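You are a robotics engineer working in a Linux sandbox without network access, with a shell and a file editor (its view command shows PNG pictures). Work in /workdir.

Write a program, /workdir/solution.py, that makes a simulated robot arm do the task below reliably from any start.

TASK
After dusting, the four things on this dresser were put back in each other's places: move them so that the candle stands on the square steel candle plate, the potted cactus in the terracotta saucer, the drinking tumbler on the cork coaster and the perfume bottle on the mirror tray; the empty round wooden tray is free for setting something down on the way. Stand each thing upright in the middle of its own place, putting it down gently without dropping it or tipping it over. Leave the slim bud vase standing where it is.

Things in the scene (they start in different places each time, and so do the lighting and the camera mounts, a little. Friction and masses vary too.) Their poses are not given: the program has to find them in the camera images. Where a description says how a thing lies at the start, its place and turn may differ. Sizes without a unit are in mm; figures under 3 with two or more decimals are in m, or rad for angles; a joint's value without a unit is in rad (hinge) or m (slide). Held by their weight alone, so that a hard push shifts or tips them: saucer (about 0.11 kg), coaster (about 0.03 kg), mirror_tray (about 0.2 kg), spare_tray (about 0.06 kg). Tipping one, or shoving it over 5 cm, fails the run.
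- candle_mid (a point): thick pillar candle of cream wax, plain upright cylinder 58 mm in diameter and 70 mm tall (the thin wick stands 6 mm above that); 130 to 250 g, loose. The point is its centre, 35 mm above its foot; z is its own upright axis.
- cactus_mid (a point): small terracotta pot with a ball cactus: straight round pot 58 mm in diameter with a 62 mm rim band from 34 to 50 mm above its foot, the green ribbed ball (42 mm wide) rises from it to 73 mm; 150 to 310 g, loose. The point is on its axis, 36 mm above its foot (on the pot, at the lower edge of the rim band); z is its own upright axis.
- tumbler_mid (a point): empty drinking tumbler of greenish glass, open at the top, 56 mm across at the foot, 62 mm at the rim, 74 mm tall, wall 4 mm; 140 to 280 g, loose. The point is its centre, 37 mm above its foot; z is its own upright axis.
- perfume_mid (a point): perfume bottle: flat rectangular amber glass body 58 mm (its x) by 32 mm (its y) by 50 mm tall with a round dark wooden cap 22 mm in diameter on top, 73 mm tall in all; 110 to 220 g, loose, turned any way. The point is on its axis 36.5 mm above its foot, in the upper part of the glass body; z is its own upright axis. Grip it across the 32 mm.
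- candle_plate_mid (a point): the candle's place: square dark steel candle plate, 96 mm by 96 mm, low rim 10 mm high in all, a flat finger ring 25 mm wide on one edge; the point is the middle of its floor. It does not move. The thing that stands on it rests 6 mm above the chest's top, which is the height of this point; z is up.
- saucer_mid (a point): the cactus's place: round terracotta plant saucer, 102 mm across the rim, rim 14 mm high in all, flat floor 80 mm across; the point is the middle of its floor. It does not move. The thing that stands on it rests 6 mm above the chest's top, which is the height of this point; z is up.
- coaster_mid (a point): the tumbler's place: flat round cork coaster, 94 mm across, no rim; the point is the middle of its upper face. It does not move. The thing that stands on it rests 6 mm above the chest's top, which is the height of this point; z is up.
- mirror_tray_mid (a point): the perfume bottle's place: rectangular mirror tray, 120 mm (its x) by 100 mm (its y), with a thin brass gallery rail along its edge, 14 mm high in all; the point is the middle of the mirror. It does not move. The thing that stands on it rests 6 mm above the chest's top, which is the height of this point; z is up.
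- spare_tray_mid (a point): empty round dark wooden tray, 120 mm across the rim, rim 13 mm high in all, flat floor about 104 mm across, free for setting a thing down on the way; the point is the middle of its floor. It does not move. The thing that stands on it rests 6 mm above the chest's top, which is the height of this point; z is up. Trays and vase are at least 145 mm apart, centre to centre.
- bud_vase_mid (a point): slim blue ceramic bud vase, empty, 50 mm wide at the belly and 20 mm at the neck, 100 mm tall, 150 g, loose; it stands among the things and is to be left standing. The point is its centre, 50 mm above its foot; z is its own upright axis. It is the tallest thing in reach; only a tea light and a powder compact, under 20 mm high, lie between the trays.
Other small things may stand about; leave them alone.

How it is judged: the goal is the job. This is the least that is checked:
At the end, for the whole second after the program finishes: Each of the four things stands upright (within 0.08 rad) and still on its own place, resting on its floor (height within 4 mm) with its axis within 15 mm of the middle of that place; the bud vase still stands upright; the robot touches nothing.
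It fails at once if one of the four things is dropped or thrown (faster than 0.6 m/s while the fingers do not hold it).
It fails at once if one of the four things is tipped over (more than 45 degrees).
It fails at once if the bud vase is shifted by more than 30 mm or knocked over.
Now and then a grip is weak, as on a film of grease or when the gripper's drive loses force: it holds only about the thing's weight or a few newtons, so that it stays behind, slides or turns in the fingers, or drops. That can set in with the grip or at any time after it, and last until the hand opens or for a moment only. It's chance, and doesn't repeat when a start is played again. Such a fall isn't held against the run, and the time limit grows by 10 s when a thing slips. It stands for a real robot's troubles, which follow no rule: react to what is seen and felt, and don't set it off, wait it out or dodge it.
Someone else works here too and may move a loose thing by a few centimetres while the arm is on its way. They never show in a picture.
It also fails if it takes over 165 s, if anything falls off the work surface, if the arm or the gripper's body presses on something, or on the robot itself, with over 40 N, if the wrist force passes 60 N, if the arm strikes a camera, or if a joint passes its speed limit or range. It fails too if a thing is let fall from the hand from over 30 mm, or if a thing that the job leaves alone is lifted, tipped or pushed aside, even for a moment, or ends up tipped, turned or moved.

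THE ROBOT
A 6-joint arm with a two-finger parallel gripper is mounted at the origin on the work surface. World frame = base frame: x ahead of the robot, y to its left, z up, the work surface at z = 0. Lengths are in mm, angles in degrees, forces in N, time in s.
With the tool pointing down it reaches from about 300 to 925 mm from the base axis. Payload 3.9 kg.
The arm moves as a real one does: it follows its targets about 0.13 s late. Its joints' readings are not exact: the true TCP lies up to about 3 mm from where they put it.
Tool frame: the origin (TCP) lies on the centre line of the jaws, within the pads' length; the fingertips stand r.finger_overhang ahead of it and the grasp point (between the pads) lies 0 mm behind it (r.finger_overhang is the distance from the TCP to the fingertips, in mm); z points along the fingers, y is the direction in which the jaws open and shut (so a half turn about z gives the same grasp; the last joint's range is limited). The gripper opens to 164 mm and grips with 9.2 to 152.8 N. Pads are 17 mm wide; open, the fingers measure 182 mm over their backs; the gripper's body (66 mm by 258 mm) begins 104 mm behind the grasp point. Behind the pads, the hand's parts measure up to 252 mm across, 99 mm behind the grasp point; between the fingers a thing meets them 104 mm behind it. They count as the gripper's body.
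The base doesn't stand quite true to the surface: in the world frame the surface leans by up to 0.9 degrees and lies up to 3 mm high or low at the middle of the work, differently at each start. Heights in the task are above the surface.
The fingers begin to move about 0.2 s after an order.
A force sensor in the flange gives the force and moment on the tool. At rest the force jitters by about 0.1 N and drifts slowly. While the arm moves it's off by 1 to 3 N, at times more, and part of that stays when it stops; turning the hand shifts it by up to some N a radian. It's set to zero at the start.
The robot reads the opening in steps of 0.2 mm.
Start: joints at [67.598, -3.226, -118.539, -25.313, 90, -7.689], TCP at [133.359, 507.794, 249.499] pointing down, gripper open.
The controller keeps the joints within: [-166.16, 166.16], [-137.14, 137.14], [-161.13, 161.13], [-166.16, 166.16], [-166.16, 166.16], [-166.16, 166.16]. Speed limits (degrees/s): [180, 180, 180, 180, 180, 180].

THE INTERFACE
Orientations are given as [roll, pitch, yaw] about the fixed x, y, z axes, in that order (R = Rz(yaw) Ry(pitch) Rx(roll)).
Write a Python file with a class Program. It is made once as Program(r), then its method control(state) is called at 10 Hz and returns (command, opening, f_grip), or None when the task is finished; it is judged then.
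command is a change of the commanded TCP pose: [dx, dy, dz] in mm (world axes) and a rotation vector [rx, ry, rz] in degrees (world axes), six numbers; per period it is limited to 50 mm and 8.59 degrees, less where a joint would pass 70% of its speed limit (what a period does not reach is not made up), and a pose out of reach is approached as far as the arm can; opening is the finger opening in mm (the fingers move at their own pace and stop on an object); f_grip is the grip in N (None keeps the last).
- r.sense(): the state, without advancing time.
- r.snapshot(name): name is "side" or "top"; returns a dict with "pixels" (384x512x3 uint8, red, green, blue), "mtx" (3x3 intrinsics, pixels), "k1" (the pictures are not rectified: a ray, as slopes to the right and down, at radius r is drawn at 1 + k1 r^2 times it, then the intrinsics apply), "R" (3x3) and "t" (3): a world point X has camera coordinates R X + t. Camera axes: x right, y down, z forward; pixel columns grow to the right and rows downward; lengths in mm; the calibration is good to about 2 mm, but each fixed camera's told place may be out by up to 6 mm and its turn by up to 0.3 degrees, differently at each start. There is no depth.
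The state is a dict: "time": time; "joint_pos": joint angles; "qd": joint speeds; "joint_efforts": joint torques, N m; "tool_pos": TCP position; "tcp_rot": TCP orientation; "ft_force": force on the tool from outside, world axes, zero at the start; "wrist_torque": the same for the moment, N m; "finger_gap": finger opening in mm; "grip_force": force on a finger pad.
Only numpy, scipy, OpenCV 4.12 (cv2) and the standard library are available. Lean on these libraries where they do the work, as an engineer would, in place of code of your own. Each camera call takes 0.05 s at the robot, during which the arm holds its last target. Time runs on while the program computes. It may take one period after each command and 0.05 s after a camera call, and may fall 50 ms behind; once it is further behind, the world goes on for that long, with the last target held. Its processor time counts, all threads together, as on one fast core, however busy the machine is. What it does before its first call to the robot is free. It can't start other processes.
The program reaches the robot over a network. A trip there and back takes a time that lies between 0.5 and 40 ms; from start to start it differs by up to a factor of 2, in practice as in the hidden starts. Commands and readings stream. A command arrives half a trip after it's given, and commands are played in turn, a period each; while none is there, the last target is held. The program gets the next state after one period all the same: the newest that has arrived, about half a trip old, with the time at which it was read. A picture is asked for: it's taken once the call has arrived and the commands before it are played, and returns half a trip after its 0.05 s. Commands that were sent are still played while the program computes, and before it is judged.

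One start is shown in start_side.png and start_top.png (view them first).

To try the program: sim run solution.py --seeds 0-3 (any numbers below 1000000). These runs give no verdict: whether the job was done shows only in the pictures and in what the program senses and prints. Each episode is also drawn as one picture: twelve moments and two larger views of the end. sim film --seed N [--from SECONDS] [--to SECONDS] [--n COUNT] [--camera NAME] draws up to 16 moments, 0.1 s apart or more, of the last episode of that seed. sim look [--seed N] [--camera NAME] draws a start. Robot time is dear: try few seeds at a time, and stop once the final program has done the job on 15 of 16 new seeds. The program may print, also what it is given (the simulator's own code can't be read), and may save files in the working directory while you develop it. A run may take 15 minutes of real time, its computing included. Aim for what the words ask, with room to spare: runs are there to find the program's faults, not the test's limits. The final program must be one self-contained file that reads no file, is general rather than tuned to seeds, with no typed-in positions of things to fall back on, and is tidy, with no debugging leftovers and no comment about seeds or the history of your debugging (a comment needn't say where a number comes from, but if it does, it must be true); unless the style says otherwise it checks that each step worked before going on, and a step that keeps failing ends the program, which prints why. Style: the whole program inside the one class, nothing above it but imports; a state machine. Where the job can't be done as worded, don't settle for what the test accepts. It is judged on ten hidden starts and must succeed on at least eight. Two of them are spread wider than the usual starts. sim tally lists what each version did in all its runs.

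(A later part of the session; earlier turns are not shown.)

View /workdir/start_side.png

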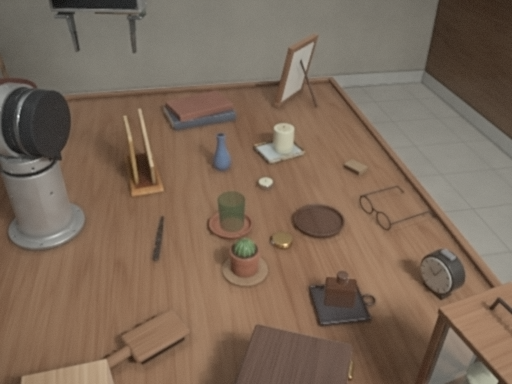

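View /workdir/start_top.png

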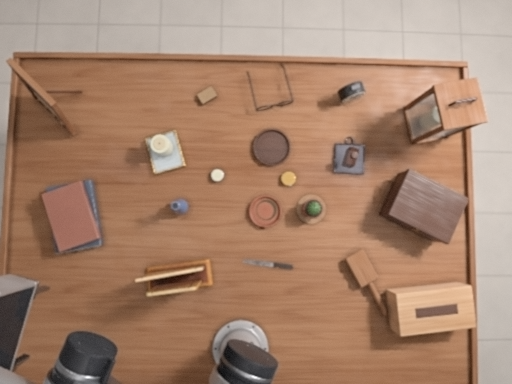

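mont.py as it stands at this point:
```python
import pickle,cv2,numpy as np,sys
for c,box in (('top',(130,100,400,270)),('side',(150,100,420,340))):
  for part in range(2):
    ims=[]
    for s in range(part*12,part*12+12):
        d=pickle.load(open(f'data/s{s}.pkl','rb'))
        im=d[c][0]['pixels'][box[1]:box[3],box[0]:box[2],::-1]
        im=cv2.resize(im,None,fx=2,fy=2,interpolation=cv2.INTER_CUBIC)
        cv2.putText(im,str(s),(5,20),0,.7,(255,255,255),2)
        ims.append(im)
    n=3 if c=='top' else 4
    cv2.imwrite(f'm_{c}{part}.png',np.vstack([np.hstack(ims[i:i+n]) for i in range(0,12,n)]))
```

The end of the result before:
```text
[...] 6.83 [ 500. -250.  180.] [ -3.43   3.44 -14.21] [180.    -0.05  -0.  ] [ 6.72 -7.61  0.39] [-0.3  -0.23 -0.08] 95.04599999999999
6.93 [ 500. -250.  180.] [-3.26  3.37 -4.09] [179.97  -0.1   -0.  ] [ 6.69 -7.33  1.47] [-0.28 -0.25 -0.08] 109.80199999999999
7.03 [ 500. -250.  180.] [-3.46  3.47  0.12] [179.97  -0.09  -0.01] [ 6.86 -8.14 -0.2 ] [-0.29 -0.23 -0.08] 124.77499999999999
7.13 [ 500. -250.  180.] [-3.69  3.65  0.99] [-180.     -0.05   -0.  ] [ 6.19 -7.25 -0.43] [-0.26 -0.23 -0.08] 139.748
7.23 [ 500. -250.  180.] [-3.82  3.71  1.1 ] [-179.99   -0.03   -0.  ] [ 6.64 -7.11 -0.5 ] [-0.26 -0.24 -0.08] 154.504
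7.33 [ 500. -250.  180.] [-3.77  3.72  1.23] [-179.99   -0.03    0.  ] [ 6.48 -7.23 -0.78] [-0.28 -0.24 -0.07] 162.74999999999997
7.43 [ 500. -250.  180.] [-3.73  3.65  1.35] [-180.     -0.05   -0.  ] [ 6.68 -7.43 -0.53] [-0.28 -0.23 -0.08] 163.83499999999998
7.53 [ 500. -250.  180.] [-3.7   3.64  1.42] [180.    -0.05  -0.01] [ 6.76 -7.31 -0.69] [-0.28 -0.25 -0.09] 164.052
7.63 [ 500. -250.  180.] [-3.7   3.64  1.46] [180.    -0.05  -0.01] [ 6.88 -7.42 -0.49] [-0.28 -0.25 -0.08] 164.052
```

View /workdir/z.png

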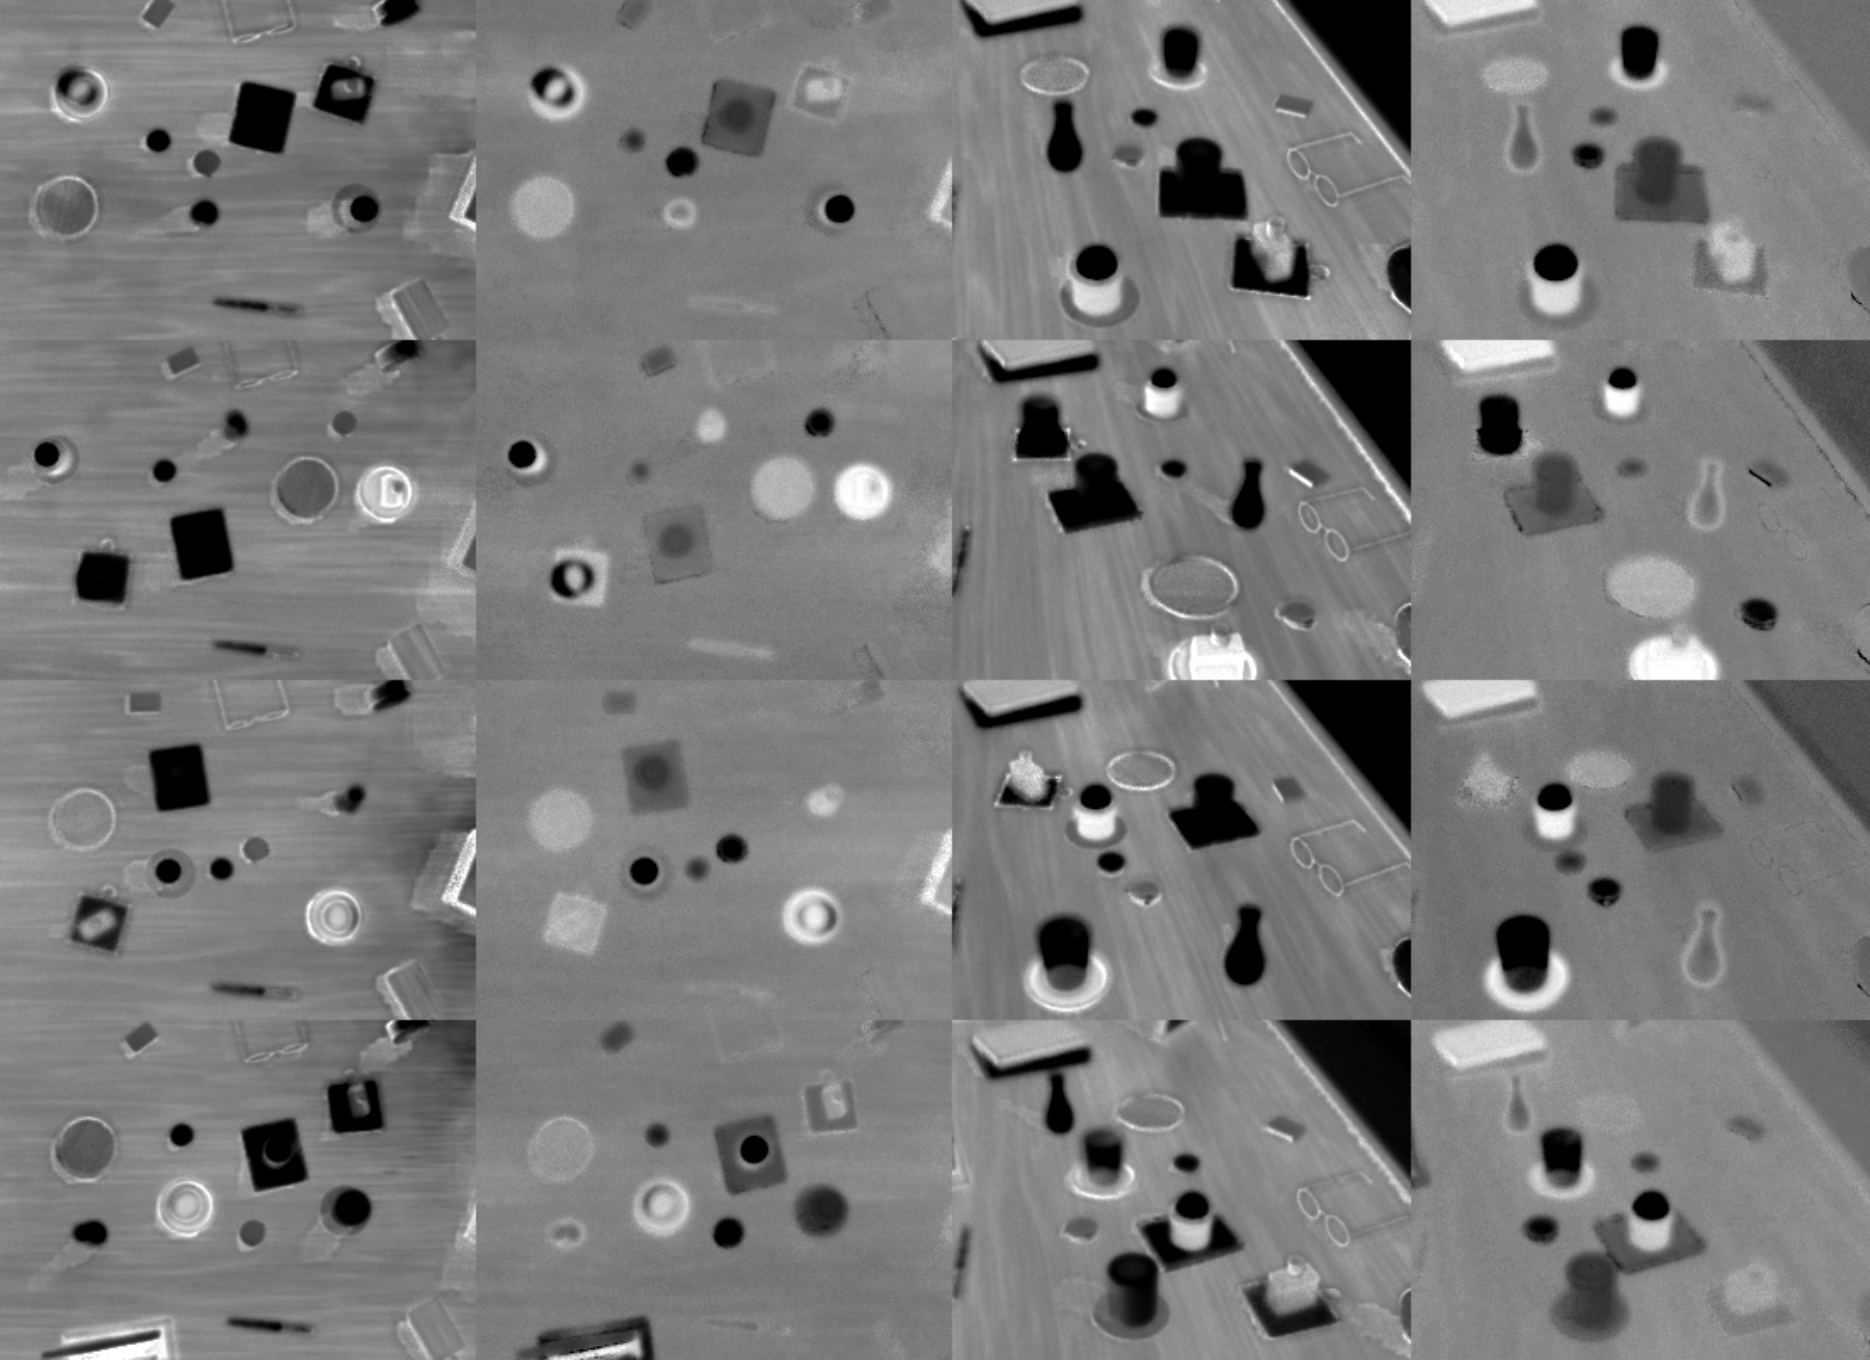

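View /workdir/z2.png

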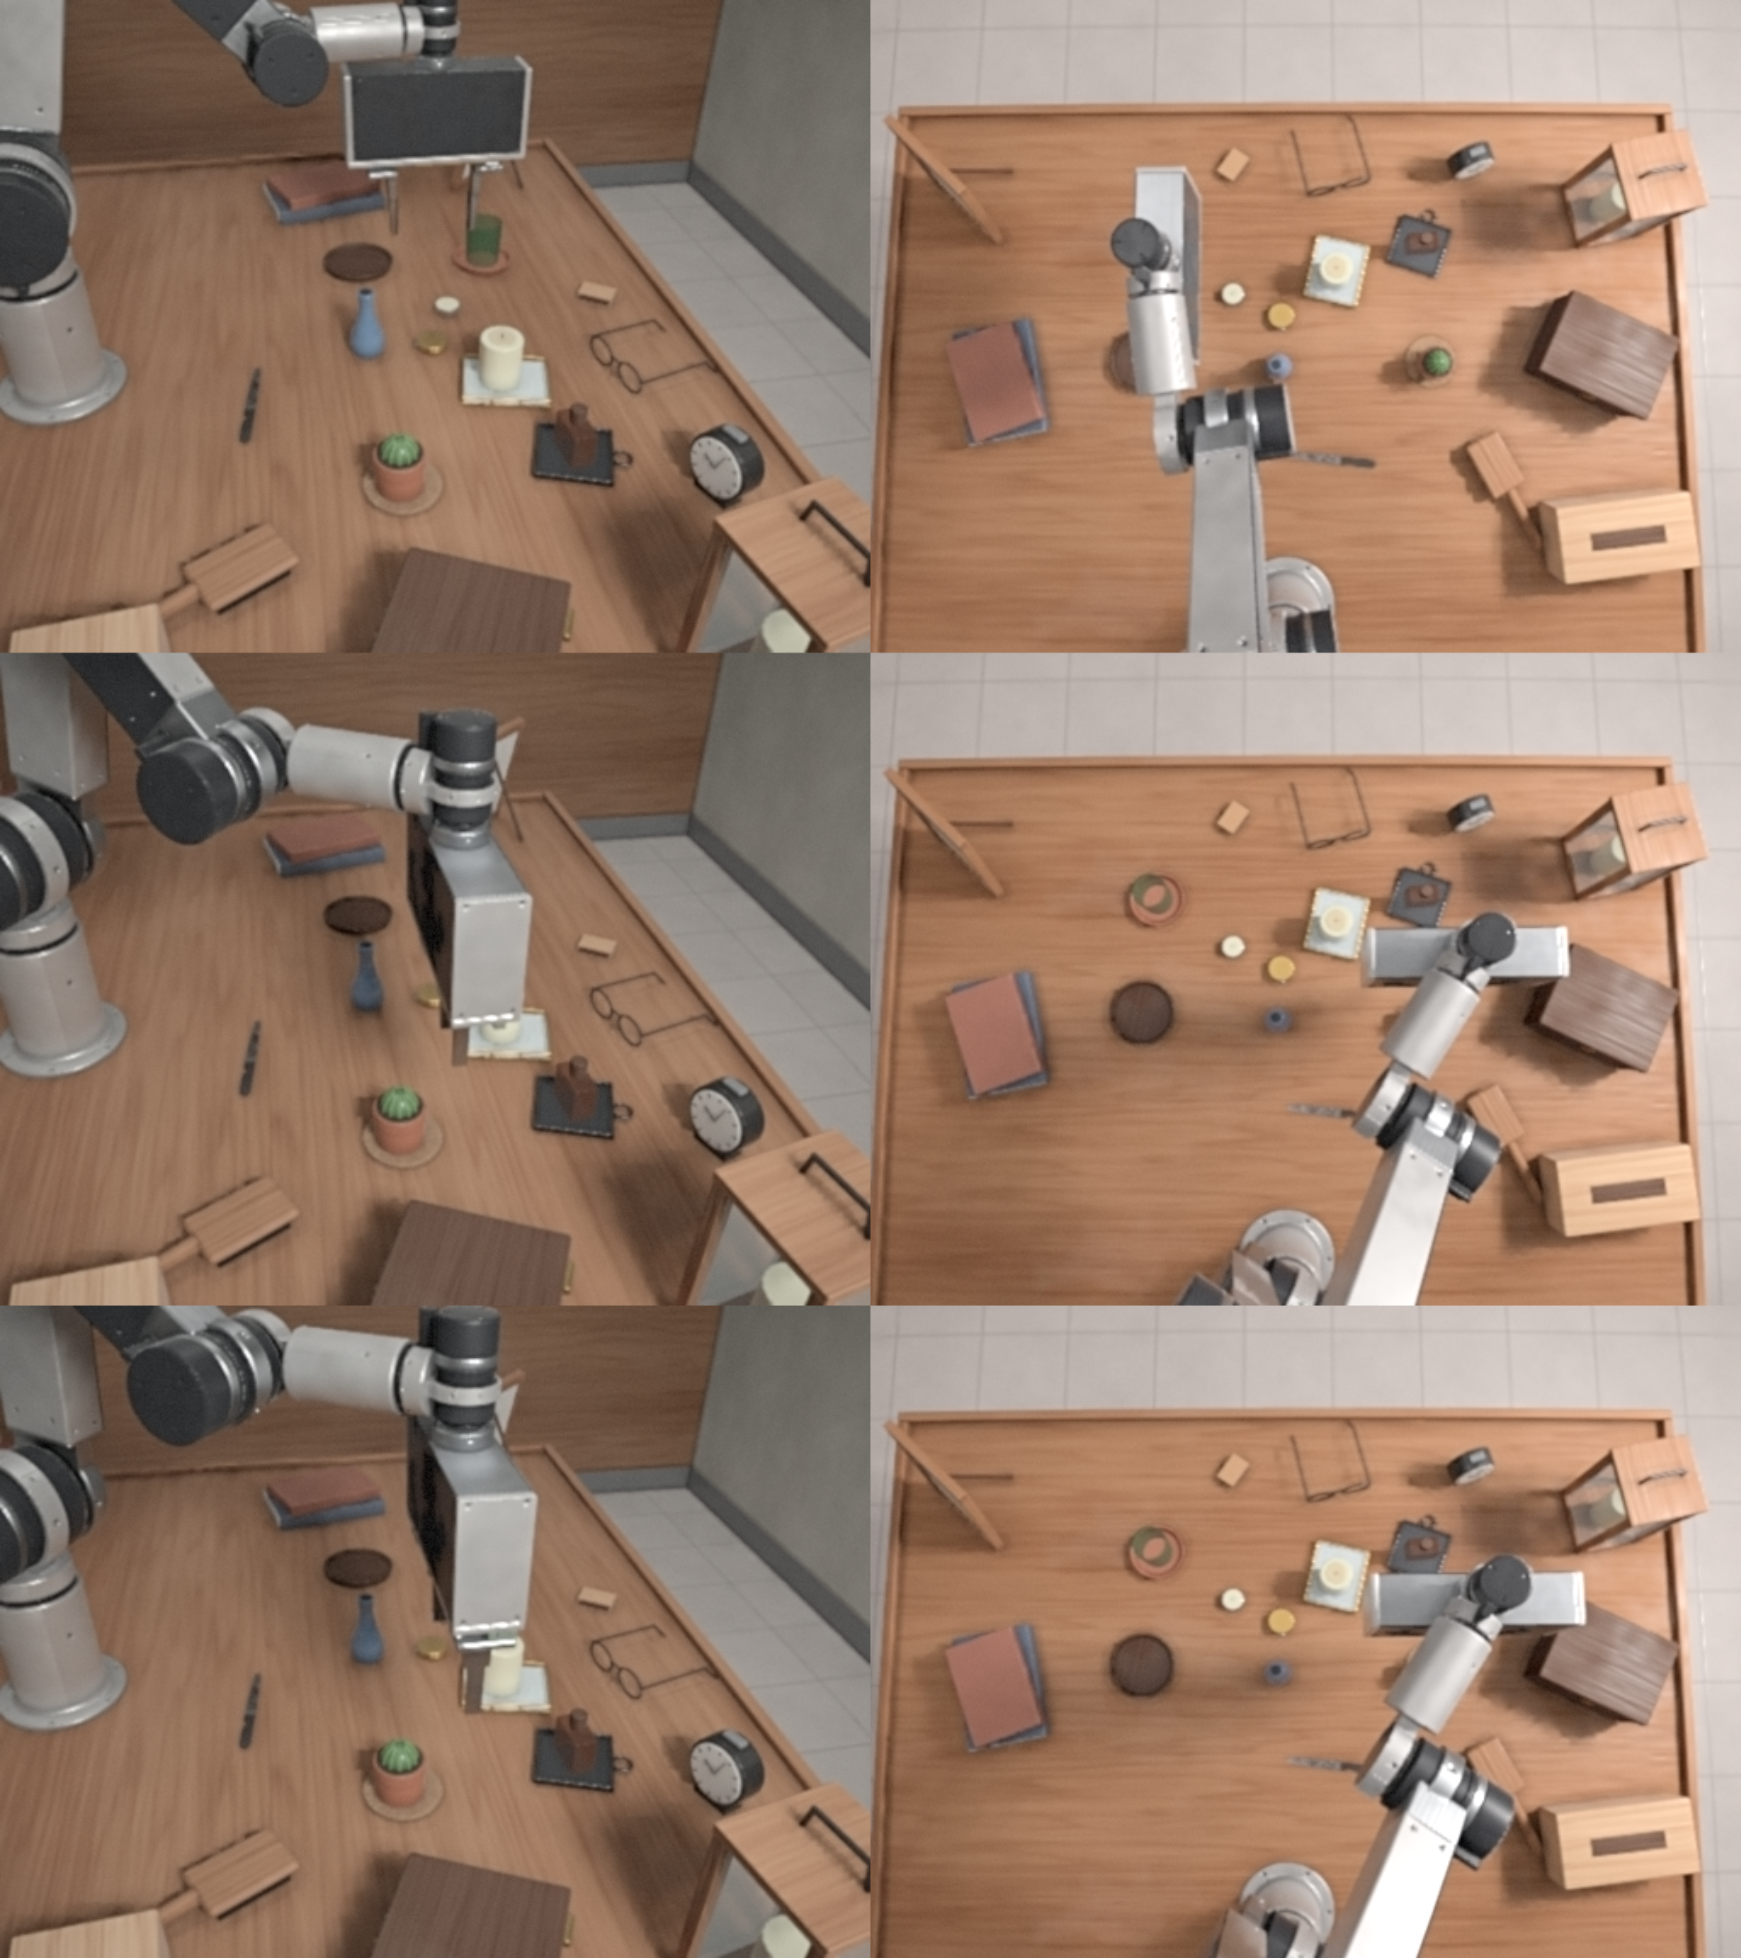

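```bash
cd /workdir; cat > head.py <<'E'
import cv2
import numpy as np
from scipy import ndimage, optimize, sparse, special
from scipy.sparse import csgraph
from scipy.spatial.transform import Rotation


class Program:
    """Puts four things back on their own places, using the spare tray to break cycles.

    Positions are (x, y, yaw) in mm and degrees; heights are measured from the dresser's top.
    """

    HOME = {"candle": "plate", "cactus": "saucer", "tumbler": "coaster", "perfume": "mirror"}
    TRAYS = ("plate", "saucer", "coaster", "mirror", "spare")
    CAMERAS = ("top", "side")
    FLOOR = 6.0
    # Outer radius and height of everything that is tracked.
    SIZE = {"candle": (29, 76), "cactus": (31, 73), "tumbler": (31, 74), "perfume": (33, 73),
            "vase": (25, 100), "plate": (62, 10), "saucer": (51, 14), "coaster": (47, 6),
            "mirror": (70, 14), "spare": (60, 13)}
    # The part of the dresser that is searched: x from, x to, y from, y to.
    AREA = (300, 840, -500, 500)

    # Colours relative to the wood, as (brightness, red-green, purple-green): mean and spread.
    COLOURS = {
#COLOURS
    }
    TO_FEATURE = np.array([[1 / 3, 1, 1], [1 / 3, -1, -2], [1 / 3, 0, 1]], np.float32)
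    FEATURE_NOISE = np.array([0.10, 0.04, 0.03], np.float32)
    # Expected size of the calibration errors: shift (mm) and turn (degrees) of each camera,
    # then the surface's height (mm) and its slopes.
    CALIBRATION_SPREAD = np.array(([3.0] * 3 + [0.15] * 3) * 2 + [2.0, 0.008, 0.008])
E
cat > col.txt <<'E'
        "wood": ((0, 0, 0), (0.15, 0.03, 0.02)),
        "shadow": ((-0.4, 0.04, 0), (0.25, 0.04, 0.025)),
        "wax": ((0.5, -0.27, -0.10), (0.15, 0.06, 0.04)),
        "plant": ((-0.2, -0.6, -0.65), (0.3, 0.15, 0.2)),
        "glass": ((-0.5, -0.45, -0.35), (0.3, 0.22, 0.18)),
        "amber": ((-0.65, 0.15, 0.18), (0.25, 0.12, 0.07)),
        "clay": ((-0.05, 0.2, 0.22), (0.17, 0.07, 0.06)),
        "blue": ((-0.1, -0.6, 0.03), (0.25, 0.15, 0.08)),
        "steel": ((-0.7, -0.33, 0.06), (0.4, 0.07, 0.05)),
        "mirror": ((0.42, -0.32, -0.04), (0.17, 0.05, 0.03)),
        "cork": ((0.03, -0.05, -0.03), (0.17, 0.03, 0.02)),
        "walnut": ((-0.6, -0.02, 0.07), (0.25, 0.06, 0.03)),
        "brass": ((0.1, -0.12, -0.15), (0.3, 0.07, 0.1)),
E
cat > vis.py <<'E'

    # ------------------------------------------------------------------ geometry

    def surface(self, xy, calibration=None):
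        """World z of the dresser's top."""
        c = self.calibration if calibration is None else calibration
        return c[12] + c[13] * (xy[..., 0] - np.mean(self.AREA[:2])) + c[14] * xy[..., 1]

    def mount(self, camera, calibration):
        """Corrected rotation and position of a camera."""
        told = self.views[camera]
        error = calibration[6 * self.CAMERAS.index(camera):][:6]
        turn = cv2.Rodrigues(np.radians(error[3:]))[0]
        return told["R"] @ turn, error[:3] - told["R"].T @ told["t"]

    def project(self, camera, points):
        """Pixels of points given as (x, y, height above the surface)."""
        view = self.views[camera]
        turn, position = self.mount(camera, self.calibration)
        world = points - position
        world[..., 2] += self.surface(points)
        local = world @ turn.T
        slope = local[..., :2] / local[..., 2:]
        slope *= 1 + view["k1"] * (slope[..., :1] ** 2 + slope[..., 1:] ** 2)
        return slope * np.diag(view["mtx"])[:2] + view["mtx"][:2, 2]

    def locate(self, camera, pixel, height, calibration):
        """The (x, y) of the point seen at a pixel, given its height above the surface."""
        view = self.views[camera]
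        turn, position = self.mount(camera, calibration)
        slope = cv2.undistortPoints(np.array([[pixel]], float), view["mtx"],
                                    np.array([view["k1"], 0, 0, 0]))[0, 0]
        ray = turn.T @ np.append(slope, 1)
        drop = self.surface(position, calibration) + height - position[2]
        return (position + ray * drop / (ray[2] - calibration[13:] @ ray[:2]))[:2]

    @staticmethod
    def ring(radius, height, count=20):
        angle = np.arange(count) * 2 * np.pi / count
        return np.column_stack([radius * np.cos(angle), radius * np.sin(angle),
                                np.full(count, float(height))])

    @staticmethod
    def box(xs, ys, heights):
        return np.array([(x, y, h) for x in xs for y in ys for h in heights], float)

    @staticmethod
    def placed(points, pose, foot=0.0):
        c, s = np.cos(np.radians(pose[2])), np.sin(np.radians(pose[2]))
        return points @ np.array([[c, s, 0], [-s, c, 0], [0, 0, 1]]) + (pose[0], pose[1], foot)

    def grid(self, bounds, step):
        xs, ys = (np.arange(low, high + 1e-6, step) for low, high in (bounds[:2], bounds[2:]))
        return np.stack(np.meshgrid(xs, ys, indexing="ij"), axis=-1)

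    def build_shapes(self):
        """Each item's convex parts in drawing order: (colour, opacity, corners, cut-out)."""
        ring, box = self.ring, self.box

        def lathe(*profile):
            return np.vstack([ring(radius, height) for radius, height in profile])

        def solid(colour, corners):
            return colour, 1.0, corners, None

        glass = lathe((28, 0), (31, 74))
        ball = lathe(*[(21 * np.cos(a), 52 + 21 * np.sin(a)) for a in (0, 0.35, 0.7, 1.05, 1.4)])
        return {
            "candle": [solid("wax", lathe((29, 0), (29, 70))), solid("wax", ring(29, 70)),
                       solid("wax", ring(21, 70))],
            "cactus": [solid("clay", lathe((29, 0), (29, 34))),
                       solid("clay", lathe((31, 34), (31, 50))),
                       solid("walnut", ring(27, 50)), solid("plant", ball)],
            "tumbler": [("glass", 0.45, glass, ring(26, 2)), ("glass", 0.45, glass, ring(28, 74))],
            "perfume": [("amber", 0.85, box((-29, 29), (-16, 16), (0, 50)), None),
                        ("amber", 0.4, box((-29, 29), (-16, 16), (50,)), None),
                        solid("walnut", lathe((11, 54), (11, 73))), solid("walnut", ring(11, 73))],
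            "vase": [solid("blue", lathe((16, 0), (23, 10), (25, 22), (22, 38), (11, 68))),
                     solid("blue", lathe((10, 60), (10, 100))), solid("steel", ring(7, 100))],
            "plate": [solid("steel", box((-48, 48), (-48, 48), (0, 10))),
                      solid("steel", box((-44, 44), (-44, 44), (8,)))],
            "saucer": [solid("clay", lathe((43, 0), (51, 14))), solid("clay", ring(47, 14)),
                       solid("clay", ring(40, 6))],
            "coaster": [solid("cork", lathe((47, 0), (47, 6))), solid("cork", ring(47, 6))],
            "mirror": [solid("brass", box((-60, 60), (-50, 50), (0, 14))),
                       solid("mirror", box((-56, 56), (-46, 46), (7,)))],
            "spare": [solid("walnut", lathe((56, 0), (60, 13))), solid("walnut", ring(52, 8))],
        }

    def build_probes(self):
        """Each item's test for the coarse search: (colour, points on it, points around it)."""
        def rings(*profile):
            return np.vstack([self.ring(radius, height, 12) for radius, height in profile])

        column = rings((22, 12), (24, 35), (22, 58))
        return {
            "candle": ("wax", np.vstack([column, rings((10, 70))]), rings((52, 35))),
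            "cactus": ("plant", rings((15, 60), (8, 68)), rings((42, 55))),
            "tumbler": ("glass", rings((27, 20), (27, 38), (27, 55)), rings((56, 37))),
            "perfume": ("amber", rings((14, 12), (14, 28), (15, 44)), rings((50, 28))),
            "vase": ("blue", rings((18, 20), (12, 40), (5, 70)), rings((45, 25))),
            "plate": ("steel", rings((36, 8), (44, 8)), rings((72, 4), (80, 4))),
            "saucer": ("clay", rings((38, 8), (46, 12)), rings((60, 8), (68, 8))),
            "coaster": ("cork", rings((36, 6), (43, 6)), rings((52, 3), (58, 3))),
            "mirror": ("mirror", rings((36, 6), (44, 6)), rings((76, 6), (84, 6))),
            "spare": ("walnut", rings((20, 6), (38, 6), (53, 8)), rings((68, 6), (76, 6))),
        }

    # ------------------------------------------------------------------ vision

    def features(self, rgb):
        """Log brightness and two log colour ratios; the ratios hardly change in shadow."""
        return np.log(np.maximum(rgb, 0) + 4) @ self.TO_FEATURE

    def sample(self, image, pixels):
        pixels = pixels.astype(np.float32)
        return cv2.remap(image, pixels[..., 0], pixels[..., 1], cv2.INTER_LINEAR)

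    def take_picture(self, camera):
        view = {key: np.asarray(value) for key, value in self.r.snapshot(camera).items()}
        self.views[camera] = view
        view["rgb"] = view["pixels"].astype(np.float32)
        view["clear"] = self.clear_of_hand(camera)
        area = self.project(camera, np.pad(self.grid(self.AREA, 15), ((0, 0), (0, 0), (0, 1))))
        colours = self.sample(view["rgb"], area)[self.sample(view["clear"], area) > 0.5]
        view["wood"] = np.median(colours, axis=0)
        view["features"] = self.features(view["rgb"]) - self.features(view["wood"])

    def clear_of_hand(self, camera):
        """1 where the gripper does not cover the picture, 0 where it may."""
        tcp = self.state["tool_pos"]
        pose = (tcp[0], tcp[1], self.state["tcp_rot"][2])
        half = self.state["finger_gap"] / 2
        parts = [self.box((-15, 15), (side * (half - 6), side * (half + 18)), (-18, 100))
                 for side in (-1, 1)]
        parts.append(self.box((-42, 42), (-138, 138), (84, 270)))
        clear = np.ones(self.views[camera]["pixels"].shape[:2], np.float32)
        for part in parts:
            pixels = self.project(camera, self.placed(part, pose, tcp[2] - self.surface(tcp)))
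            cv2.fillConvexPoly(clear, cv2.convexHull(pixels.round().astype(np.int32)), 0)
        return clear

    def likelihood(self, features, colour):
        """Probability that pixels show the given colour and not one of the others."""
        density = {}
        for name, (mean, spread) in self.COLOURS.items():
            distance = ((features - np.float32(mean)) / np.float32(spread)) ** 2
            density[name] = np.exp(-0.5 * distance @ np.ones(3, np.float32)) / np.prod(spread)
        return density[colour] / (sum(density.values()) + 1.0)

    def search(self, name, cameras, spots):
        """The spot at which the item's colour pattern matches best, and its score (up to 1)."""
        colour, inside, around = self.probes[name]
        spots = spots.reshape(-1, 2)
        points = np.pad(spots, ((0, 0), (0, 1)))[:, None] + np.vstack([inside, around])
        points[..., 2] += self.foot[name]
        score = 0
        for camera in cameras:
            view = self.views[camera]
            pixels = self.project(camera, points)
            window = self.window(camera, pixels, 2)
            pixels -= (window[1].start, window[0].start)
            match = self.sample(self.likelihood(view["features"][window], colour), pixels)
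            clear = self.sample(view["clear"][window], pixels)
            count = len(inside)
            on, off = ((match * clear)[:, part].sum(axis=1) / (clear[:, part].sum(axis=1) + 2)
                       for part in (slice(count), slice(count, None)))
            score += (on - 0.7 * off) / len(cameras)
        best = np.argmax(score)
        return spots[best], score[best]

    def window(self, camera, pixels, margin):
        """Row and column slices of the picture around some pixels."""
        size = np.array(self.views[camera]["pixels"].shape[1::-1])
        pixels = pixels.reshape(-1, 2)
        low = np.clip(pixels.min(axis=0) - margin, 0, size - 2).astype(int)
        high = np.clip(pixels.max(axis=0) + margin + 1, low + 2, size).astype(int)
        return slice(low[1], high[1]), slice(low[0], high[0])

    def coverage(self, camera, corners, pixels):
        """How much of each pixel a convex part covers, with the lens's blur."""
        hull = cv2.convexHull(self.project(camera, corners).astype(np.float32))[:, 0]
        edges = np.roll(hull, -1, axis=0) - hull
        length = np.linalg.norm(edges, axis=1)
        keep = length > 0.05
        normals = edges[keep, ::-1] * np.float32((1, -1)) / length[keep, None]
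        outside = normals @ pixels.T - (normals * hull[keep]).sum(axis=1)[:, None]
        return special.expit(-2.0 * outside.max(axis=0))

    def layers(self, camera, name, pose, pixels):
        result = []
        for _, opacity, corners, cut in self.shapes[name]:
            cover = self.coverage(camera, self.placed(corners, pose, self.foot[name]), pixels)
            if cut is not None:
                cover *= 1 - self.coverage(camera, self.placed(cut, pose, self.foot[name]), pixels)
            result.append(opacity * cover)
        return result

    def mismatch(self, camera, name, poses):
        """A function of the item's pose: the picture around it minus a drawing of the scene.

        The parts' colours are solved for each pose, so that it adapts to the lighting.
        """
        view = self.views[camera]
        eye = self.mount(camera, self.calibration)[1]

        def outline(item):
            corners = np.vstack([part[2] for part in self.shapes[item]])
            return self.project(camera, self.placed(corners, poses[item], self.foot[item]))

        def overlaps(item):
            other = self.window(camera, outline(item), 2)
            return all(a.start < b.stop and b.start < a.stop for a, b in zip(window, other))

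        window = self.window(camera, outline(name), 6)
        rows, columns = np.nonzero(view["clear"][window])
        pixels = np.float32([columns + window[1].start, rows + window[0].start]).T
        rgb = view["rgb"][window][rows, columns]
        seen = self.features(rgb)
        order = sorted(filter(overlaps, poses), key=lambda item: (
            item not in self.TRAYS, -np.linalg.norm(poses[item][:2] - eye[:2])))
        fixed = {item: self.layers(camera, item, poses[item], pixels) for item in order}
        usual = np.array([self.COLOURS[part[0]][0] for item in order for part in self.shapes[item]])
        usual = view["wood"] * np.exp(usual @ np.linalg.inv(self.TO_FEATURE))
        usual = np.vstack([view["wood"], usual])

        def residual(pose):
            fixed[name] = self.layers(camera, name, pose, pixels)
            covers = np.array([np.ones(len(pixels))] + [c for item in order for c in fixed[item]])
            covers[:-1] *= np.cumprod(1 - covers[:0:-1], axis=0)[::-1]
            colours = np.linalg.solve(covers @ covers.T + np.eye(len(covers)), covers @ rgb + usual)
            error = (self.features(covers.T @ colours) - seen) / self.FEATURE_NOISE
            size = (error ** 2).sum(axis=1, keepdims=True) + 1e-9
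            return (error * np.sqrt(4 * np.log1p(size / 4) / size)).ravel()

        return residual

    def fit(self, camera, name, poses, any_yaw=False):
        """Refines an item's pose in one picture."""
        residual = self.mismatch(camera, name, poses)
        start = poses[name].copy()
        free = 3 if name in ("perfume", "plate", "mirror") else 2
        if any_yaw and free == 3:
            tries = [np.append(start[:2], yaw) for yaw in range(0, 180, 15)]
            start = min(tries, key=lambda pose: np.sum(residual(pose) ** 2))

        def moved(change):
            return start + np.pad(change, (0, 3 - free))

        def slopes(change):
            here = residual(moved(change))
            return np.column_stack([(residual(moved(change + 0.3 * axis)) - here) / 0.3
                                    for axis in np.eye(free)])

        result = optimize.least_squares(lambda change: residual(moved(change)), np.zeros(free),
                                        slopes, method="lm", ftol=3e-4, max_nfev=12)
        return moved(result.x)

    def sighting(self, camera, name, pose):
        """The pixel and height of an item's middle; these outlast a change of calibration."""
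        height = self.foot[name] + self.SIZE[name][1] / 2
        return camera, self.project(camera, np.append(pose[:2], height)), height

    def calibrate(self):
        """Finds the camera and surface errors that best explain all sightings and touches."""
        def residual(scaled):
            c = scaled * self.CALIBRATION_SPREAD
            errors = [(self.locate(*a, c) - self.locate(*b, c)) / 1.5 for a, b in self.pairs]
            errors += [[axis @ (self.locate(*seen, c) - xy)] for seen, axis, xy in self.releases]
            errors += [[self.surface(b, c) - self.surface(a, c) - rise] for a, b, rise in self.touches]
            errors = np.concatenate(errors)
            return np.concatenate([scaled, np.sign(errors) * np.sqrt(4 * np.log1p(errors ** 2 / 4))])

        start = self.calibration / self.CALIBRATION_SPREAD
        self.calibration = optimize.least_squares(residual, start, ftol=1e-3).x * self.CALIBRATION_SPREAD
        for name in self.seen:
            self.update_position(name)

    def update_position(self, name):
        spots = [self.locate(*seen, self.calibration) for seen in self.seen[name]]
        self.poses[name][:2] = np.mean(spots, axis=0)

    def near(self, xy, reach, step):
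        return xy[:2] + self.grid((-reach, reach) * 2, step)

    def tray_under(self, xy, reach=45):
        trays = [tray for tray in self.TRAYS if tray in self.poses]
        tray = min(trays, key=lambda tray: np.linalg.norm(self.poses[tray][:2] - xy[:2]))
        return tray if np.linalg.norm(self.poses[tray][:2] - xy[:2]) < reach else None

    def find_all(self):
        """Finds every item in both pictures. Returns the name of one that is missing, if any."""
        self.poses, self.scores = {}, {}
        spots = self.grid(self.AREA, 10).reshape(-1, 2)
        for name in ("plate", "saucer", "mirror", "spare", "vase", *self.HOME, "coaster"):
            keep = np.ones(len(spots), bool)
            for other, pose in self.poses.items():
                if (other in self.HOME) == (name in self.HOME) or "spare" in (name, other):
                    keep &= np.linalg.norm(spots - pose[:2], axis=1) > 90
            if name == "coaster":
                loose = [self.poses[thing] for thing in self.HOME if not self.tray_under(self.poses[thing])]
                if loose:
                    keep &= np.min([np.linalg.norm(spots - p[:2], axis=1) for p in loose], axis=0) < 25
            xy, score = self.search(name, self.CAMERAS, spots[keep])
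            self.scores[name] = score
            self.poses[name] = np.append(xy, 0.0)
        fits = {}
        for camera in self.CAMERAS:
            poses = {name: np.append(self.search(name, [camera], self.near(pose, 15, 3))[0], 0.0)
                     for name, pose in self.poses.items()}
            for any_yaw in (True, False):
                for name in (*self.HOME, "vase", *self.TRAYS):
                    poses[name] = self.fit(camera, name, poses, any_yaw)
            fits[camera] = poses
        for name in self.poses:
            self.poses[name][2] = fits["top"][name][2]
            self.seen[name] = [self.sighting(camera, name, fits[camera][name]) for camera in self.CAMERAS]
        self.fits = fits
        self.pairs = list(self.seen.values())
        self.calibrate()
E
cat > init0.py <<'E'

    def __init__(self, r):
        self.r = r
        self.shapes, self.probes = self.build_shapes(), self.build_probes()
        self.calibration = np.zeros(15)
        self.views, self.poses, self.seen = {}, {}, {}
        self.pairs, self.releases, self.touches = [], [], []
        self.foot = {name: self.FLOOR if name in self.HOME else 0.0 for name in self.SIZE}
E
cat > off.py <<'E'
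import os
os.environ['OMP_NUM_THREADS']=os.environ['OPENBLAS_NUM_THREADS']='1'
import pickle,cv2,numpy as np,time,sys
from multiprocessing import Pool
np.set_printoptions(precision=1,suppress=True,linewidth=200)
src=open('head.py').read().replace('#COLOURS\n',open('col.txt').read())+open('init0.py').read()+open('vis.py').read()
exec(src)
class R:
    finger_overhang=11
    def __init__(s,d): s.d=d
    def snapshot(s,c): return s.d[c][0]
def overlay(P,c,poses,S=3):
    im=cv2.resize(P.views[c]['pixels'][...,::-1],None,fx=S,fy=S,interpolation=cv2.INTER_CUBIC)
    for n,p in poses.items():
        for part in P.shapes[n][:1]+P.shapes[n][3:]:
            px=(P.project(c,P.placed(part[2],p,P.foot[n]))+.5)*S-.5
            cv2.polylines(im,[cv2.convexHull((px*16).astype(np.int32))],True,(255,255,0) if n in P.TRAYS else (255,0,255),1,cv2.LINE_AA,4)
    b={'top':(105,90,400,270),'side':(150,100,420,350)}[c]
    return im[b[1]*S:b[3]*S,b[0]*S:b[2]*S]
def load(s):
    d=pickle.load(open(f'data/s{s}.pkl','rb'))
    P=Program(R(d)); P.state=d['st']
    for c in P.CAMERAS: P.take_picture(c)
    return P
def one(s):
    t=time.process_time(); P=load(s); P.find_all(); t=time.process_time()-t
    res={n:P.locate(*P.seen[n][0],P.calibration)-P.locate(*P.seen[n][1],P.calibration) for n in P.seen}
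    dy=[(P.fits['top'][n][2]-P.fits['side'][n][2]+m/2)%m-m/2 for n,m in (('perfume',180),('plate',90),('mirror',180))]
    out=dict(s=s,t=t,res=res,dy=dy,scores=P.scores,poses=P.poses,cal=P.calibration,ims=[overlay(P,c,P.poses,2) for c in P.CAMERAS])
    return out
if __name__=='__main__':
    N=len([f for f in os.listdir('data') if f[0]=='s'])
    O=Pool(4).map(one,range(N))
    names=list(O[0]['scores']); print(names)
    for o in O: print(o['s'],'%.1fs'%o['t'],np.array([np.linalg.norm(o['res'][n]) for n in names]),np.array(o['dy']),np.array([int(o['scores'][n]*100) for n in names]))
    for n in names:
        a=np.array([o['res'][n] for o in O]); p=np.array([o['poses'][n] for o in O]); print(n,np.median(a,0),a.std(0),p.min(0),p.max(0))
    print((np.array([o['cal'] for o in O])/Program.CALIBRATION_SPREAD).std(0),(np.array([o['cal'] for o in O])/Program.CALIBRATION_SPREAD).mean(0))
    pickle.dump(O,open('O.pkl','wb'))
    for k,c in enumerate(('top','side')):
        cv2.imwrite(f'o_{c}.png',np.vstack([np.hstack([o['ims'][k] for o in O[i:i+4]]) for i in range(0,12,4)]))
E
python3 off.py
```

```text
['plate', 'saucer', 'mirror', 'spare', 'vase', 'candle', 'cactus', 'tumbler', 'perfume', 'coaster']
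0 2.3s [ 2.2 35.9  1.2  1.9  2.5  0.6  1.1 22.3  6.  56.9] [ 0.3  0.4 -0.3] [48 27 25 82 23 61 59 26 25 37]
1 2.2s [79.3  3.   2.4  4.1  0.9  1.6  1.3  0.7 25.4  3.4] [-81.6   5.6   0.3] [24 23 10 41 30 59 40 56 45 22]
2 2.1s [ 2.3  5.5  0.3  3.1  2.9  2.8  1.  27.6  4.2  2. ] [-0.7 -0.4 -0.4] [63 60 39 79 18 72 52 18 48 31]
3 2.1s [ 4.7 10.8  0.3  9.1  0.6  1.9  1.5  1.6  5.1  0.6] [-37.7  -1.2  -0.5] [24 61 30 79 15 79 48 65 40 39]
4 2.3s [57.5  5.9  4.7  1.5  1.7  3.1  5.6  0.6 18.8  2.2] [-2.2 28.7 -0.6] [23 71 33 79 15 74 51 59 44 36]
5 2.3s [1.1 0.6 0.3 2.2 0.5 0.4 0.4 7.7 1.4 3. ] [-5.5 -0.7 -0.3] [46 45 40 78 31 72 56 26 47 32]
6 2.3s [ 1.7  1.4  1.8  3.2  0.9  1.   0.6  1.8 11.6 17. ] [-41.7   1.1   1.5] [35 59 49 81 20 62 32 51 40 22]
7 2.3s [ 1.9 14.3  0.8  2.5  0.2  2.7  2.  49.2 30.1  1.9] [19.5 -1.7  0.1] [29 54 21 76 24 70 57 25 29 31]
8 2.8s [63.6  8.5  2.3  0.8  0.4  2.4  3.3  0.2 15.9  1.1] [ -8.6 -14.4   0.8] [18 58 26 80 13 77 37 67 36 11]
9 2.2s [ 1.7 39.5  1.4  0.9  2.   1.3  0.5  5.1 10.   3.2] [-25.7   0.1  -0.1] [25 36 32 63 17 62 34 21 36 23]
10 2.3s [ 1.2 11.5  1.   6.7  0.9  2.3  1.8  2.2 20.7  4.5] [-38.6  -0.    0.4] [22 26 17 79 10 62 37 10 22 34]
11 2.2s [1.6 7.8 4.  4.6 0.5 1.3 2.4 0.7 1.6 1.4] [-14.5   0.6   0.1] [26 52 40 75 30 69 44 53 52 32]
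12 2.2s [ 3.1  7.2  0.2  5.6  1.   1.5  3.3 12.8  7.2  0.8] [ 1.3  1.2 -1.6] [47 32 24 71 39 61 61 28 32 25]
13 2.1s [0.9 4.5 0.1 7.1 0.5 1.6 0.9 1.3 5.  1.8] [ 3.5 -0.2 -0.1] [36 51 32 71 20 68 40 62 53 35]
14 2.3s [2.1 1.6 1.  2.7 0.6 1.2 1.4 0.9 7.4 1.4] [ 5.3 -1.1 -0.6] [25 62 34 64 20 75 56 48 50 25]
15 2.0s [4.9 1.6 1.1 0.8 1.3 4.  0.9 5.8 1.7 1.3] [-8.3  0.7  1. ] [21 73 31 78 24 70 39 46 48 36]
16 2.2s [0.5 5.7 2.3 1.7 1.2 1.9 2.5 1.3 0.6 0.5] [-3.7 -1.4 -0.9] [43 46 42 76 23 78 61 55 62 32]
17 2.3s [ 0.7  5.3  0.8  5.6  1.4  3.2  0.8  1.1 13.6  0.7] [-85.9  -0.4  -0.3] [22 58 25 70 19 62 34 54 52 22]
18 2.3s [ 1.1  8.2  0.3  2.6  1.1  8.6  0.3  2.1  1.2 11.6] [-9.3 -1.7 -1. ] [40 57 36 79 23 73 61 57 39 30]
19 2.4s [ 1.3 11.4  0.4  4.   1.   0.6  0.5  6.8  4.8  5.6] [-8.8 -0.8 -0. ] [47 48 44 80 36 73 44 24 28 23]
20 2.6s [62.3 13.3 25.   1.6 38.7 13.6  1.8  0.5  1.2  1.4] [-9.  -8.6 19.3] [18 49 11 39 10 59 62 55 56 41]
21 2.3s [ 0.5  6.1  0.7  6.2  3.2  1.3  2.6 10.1 23.5  1.4] [-1.4  1.8  0.6] [24 52 22 70 23 62 35 27 27 29]
22 2.3s [69.8  3.9  1.6  1.7  3.   1.2  4.2  5.1 12.1  1.2] [-20.8   0.6   0.8] [20 22 20 43 24 66 48 20 30 11]
23 2.2s [1.7 3.4 0.9 1.4 0.6 3.9 1.2 1.8 1.1 1.7] [-0.8 -0.6 -0.6] [32 70 33 79 26 68 43 53 48  9]
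plate [0.5 1.1] [13.9 26. ] [ 348.8 -392.5   -6.3] [661.6 512.4 101.1]
saucer [0.6 5.7] [ 2.  11.7] [ 375.3 -323.6    0. ] [684.5 531.2   0. ]
mirror [-0.2 -0.1] [2.2 4.7] [ 402.4 -312.9   -5.6] [701.5 333.  167.6]
spare [0.8 2.6] [0.6 2.4] [ 411.8 -354.3    0. ] [709.6 347.    0. ]
vase [-0.3 -0.4] [3.9 7. ] [ 424.1 -258.3    0. ] [674.2 446.9   0. ]
candle [-0.5 -1. ] [0.8 3.7] [ 366.4 -317.4    0. ] [700.1 292.9   0. ]
cactus [-0.1 -1.3] [0.4 1.5] [ 385.  -279.1    0. ] [699.4 331.3   0. ]
tumbler [ 0.1 -1. ] [ 2.7 12.9] [ 344.9 -395.3    0. ] [693.2 294.2   0. ]
perfume [-1.3 -1.4] [9.2 6.9] [ 344.9 -474.5  -24.6] [674.1 515.3 171.6]
coaster [0.2 1. ] [ 4.2 11.4] [ 385.4 -319.     0. ] [695.9 336.2   0. ]
[0.4 0.4 0.3 0.4 0.4 0.4 0.4 0.4 0.4 0.5 0.4 0.5 0.3 0.8 0.8] [-0.1 -0.2 -0.   0.4 -0.1 -0.3  0.1  0.2 -0.1 -0.1  0.1  0.3  0.1 -0.   0.3]
```

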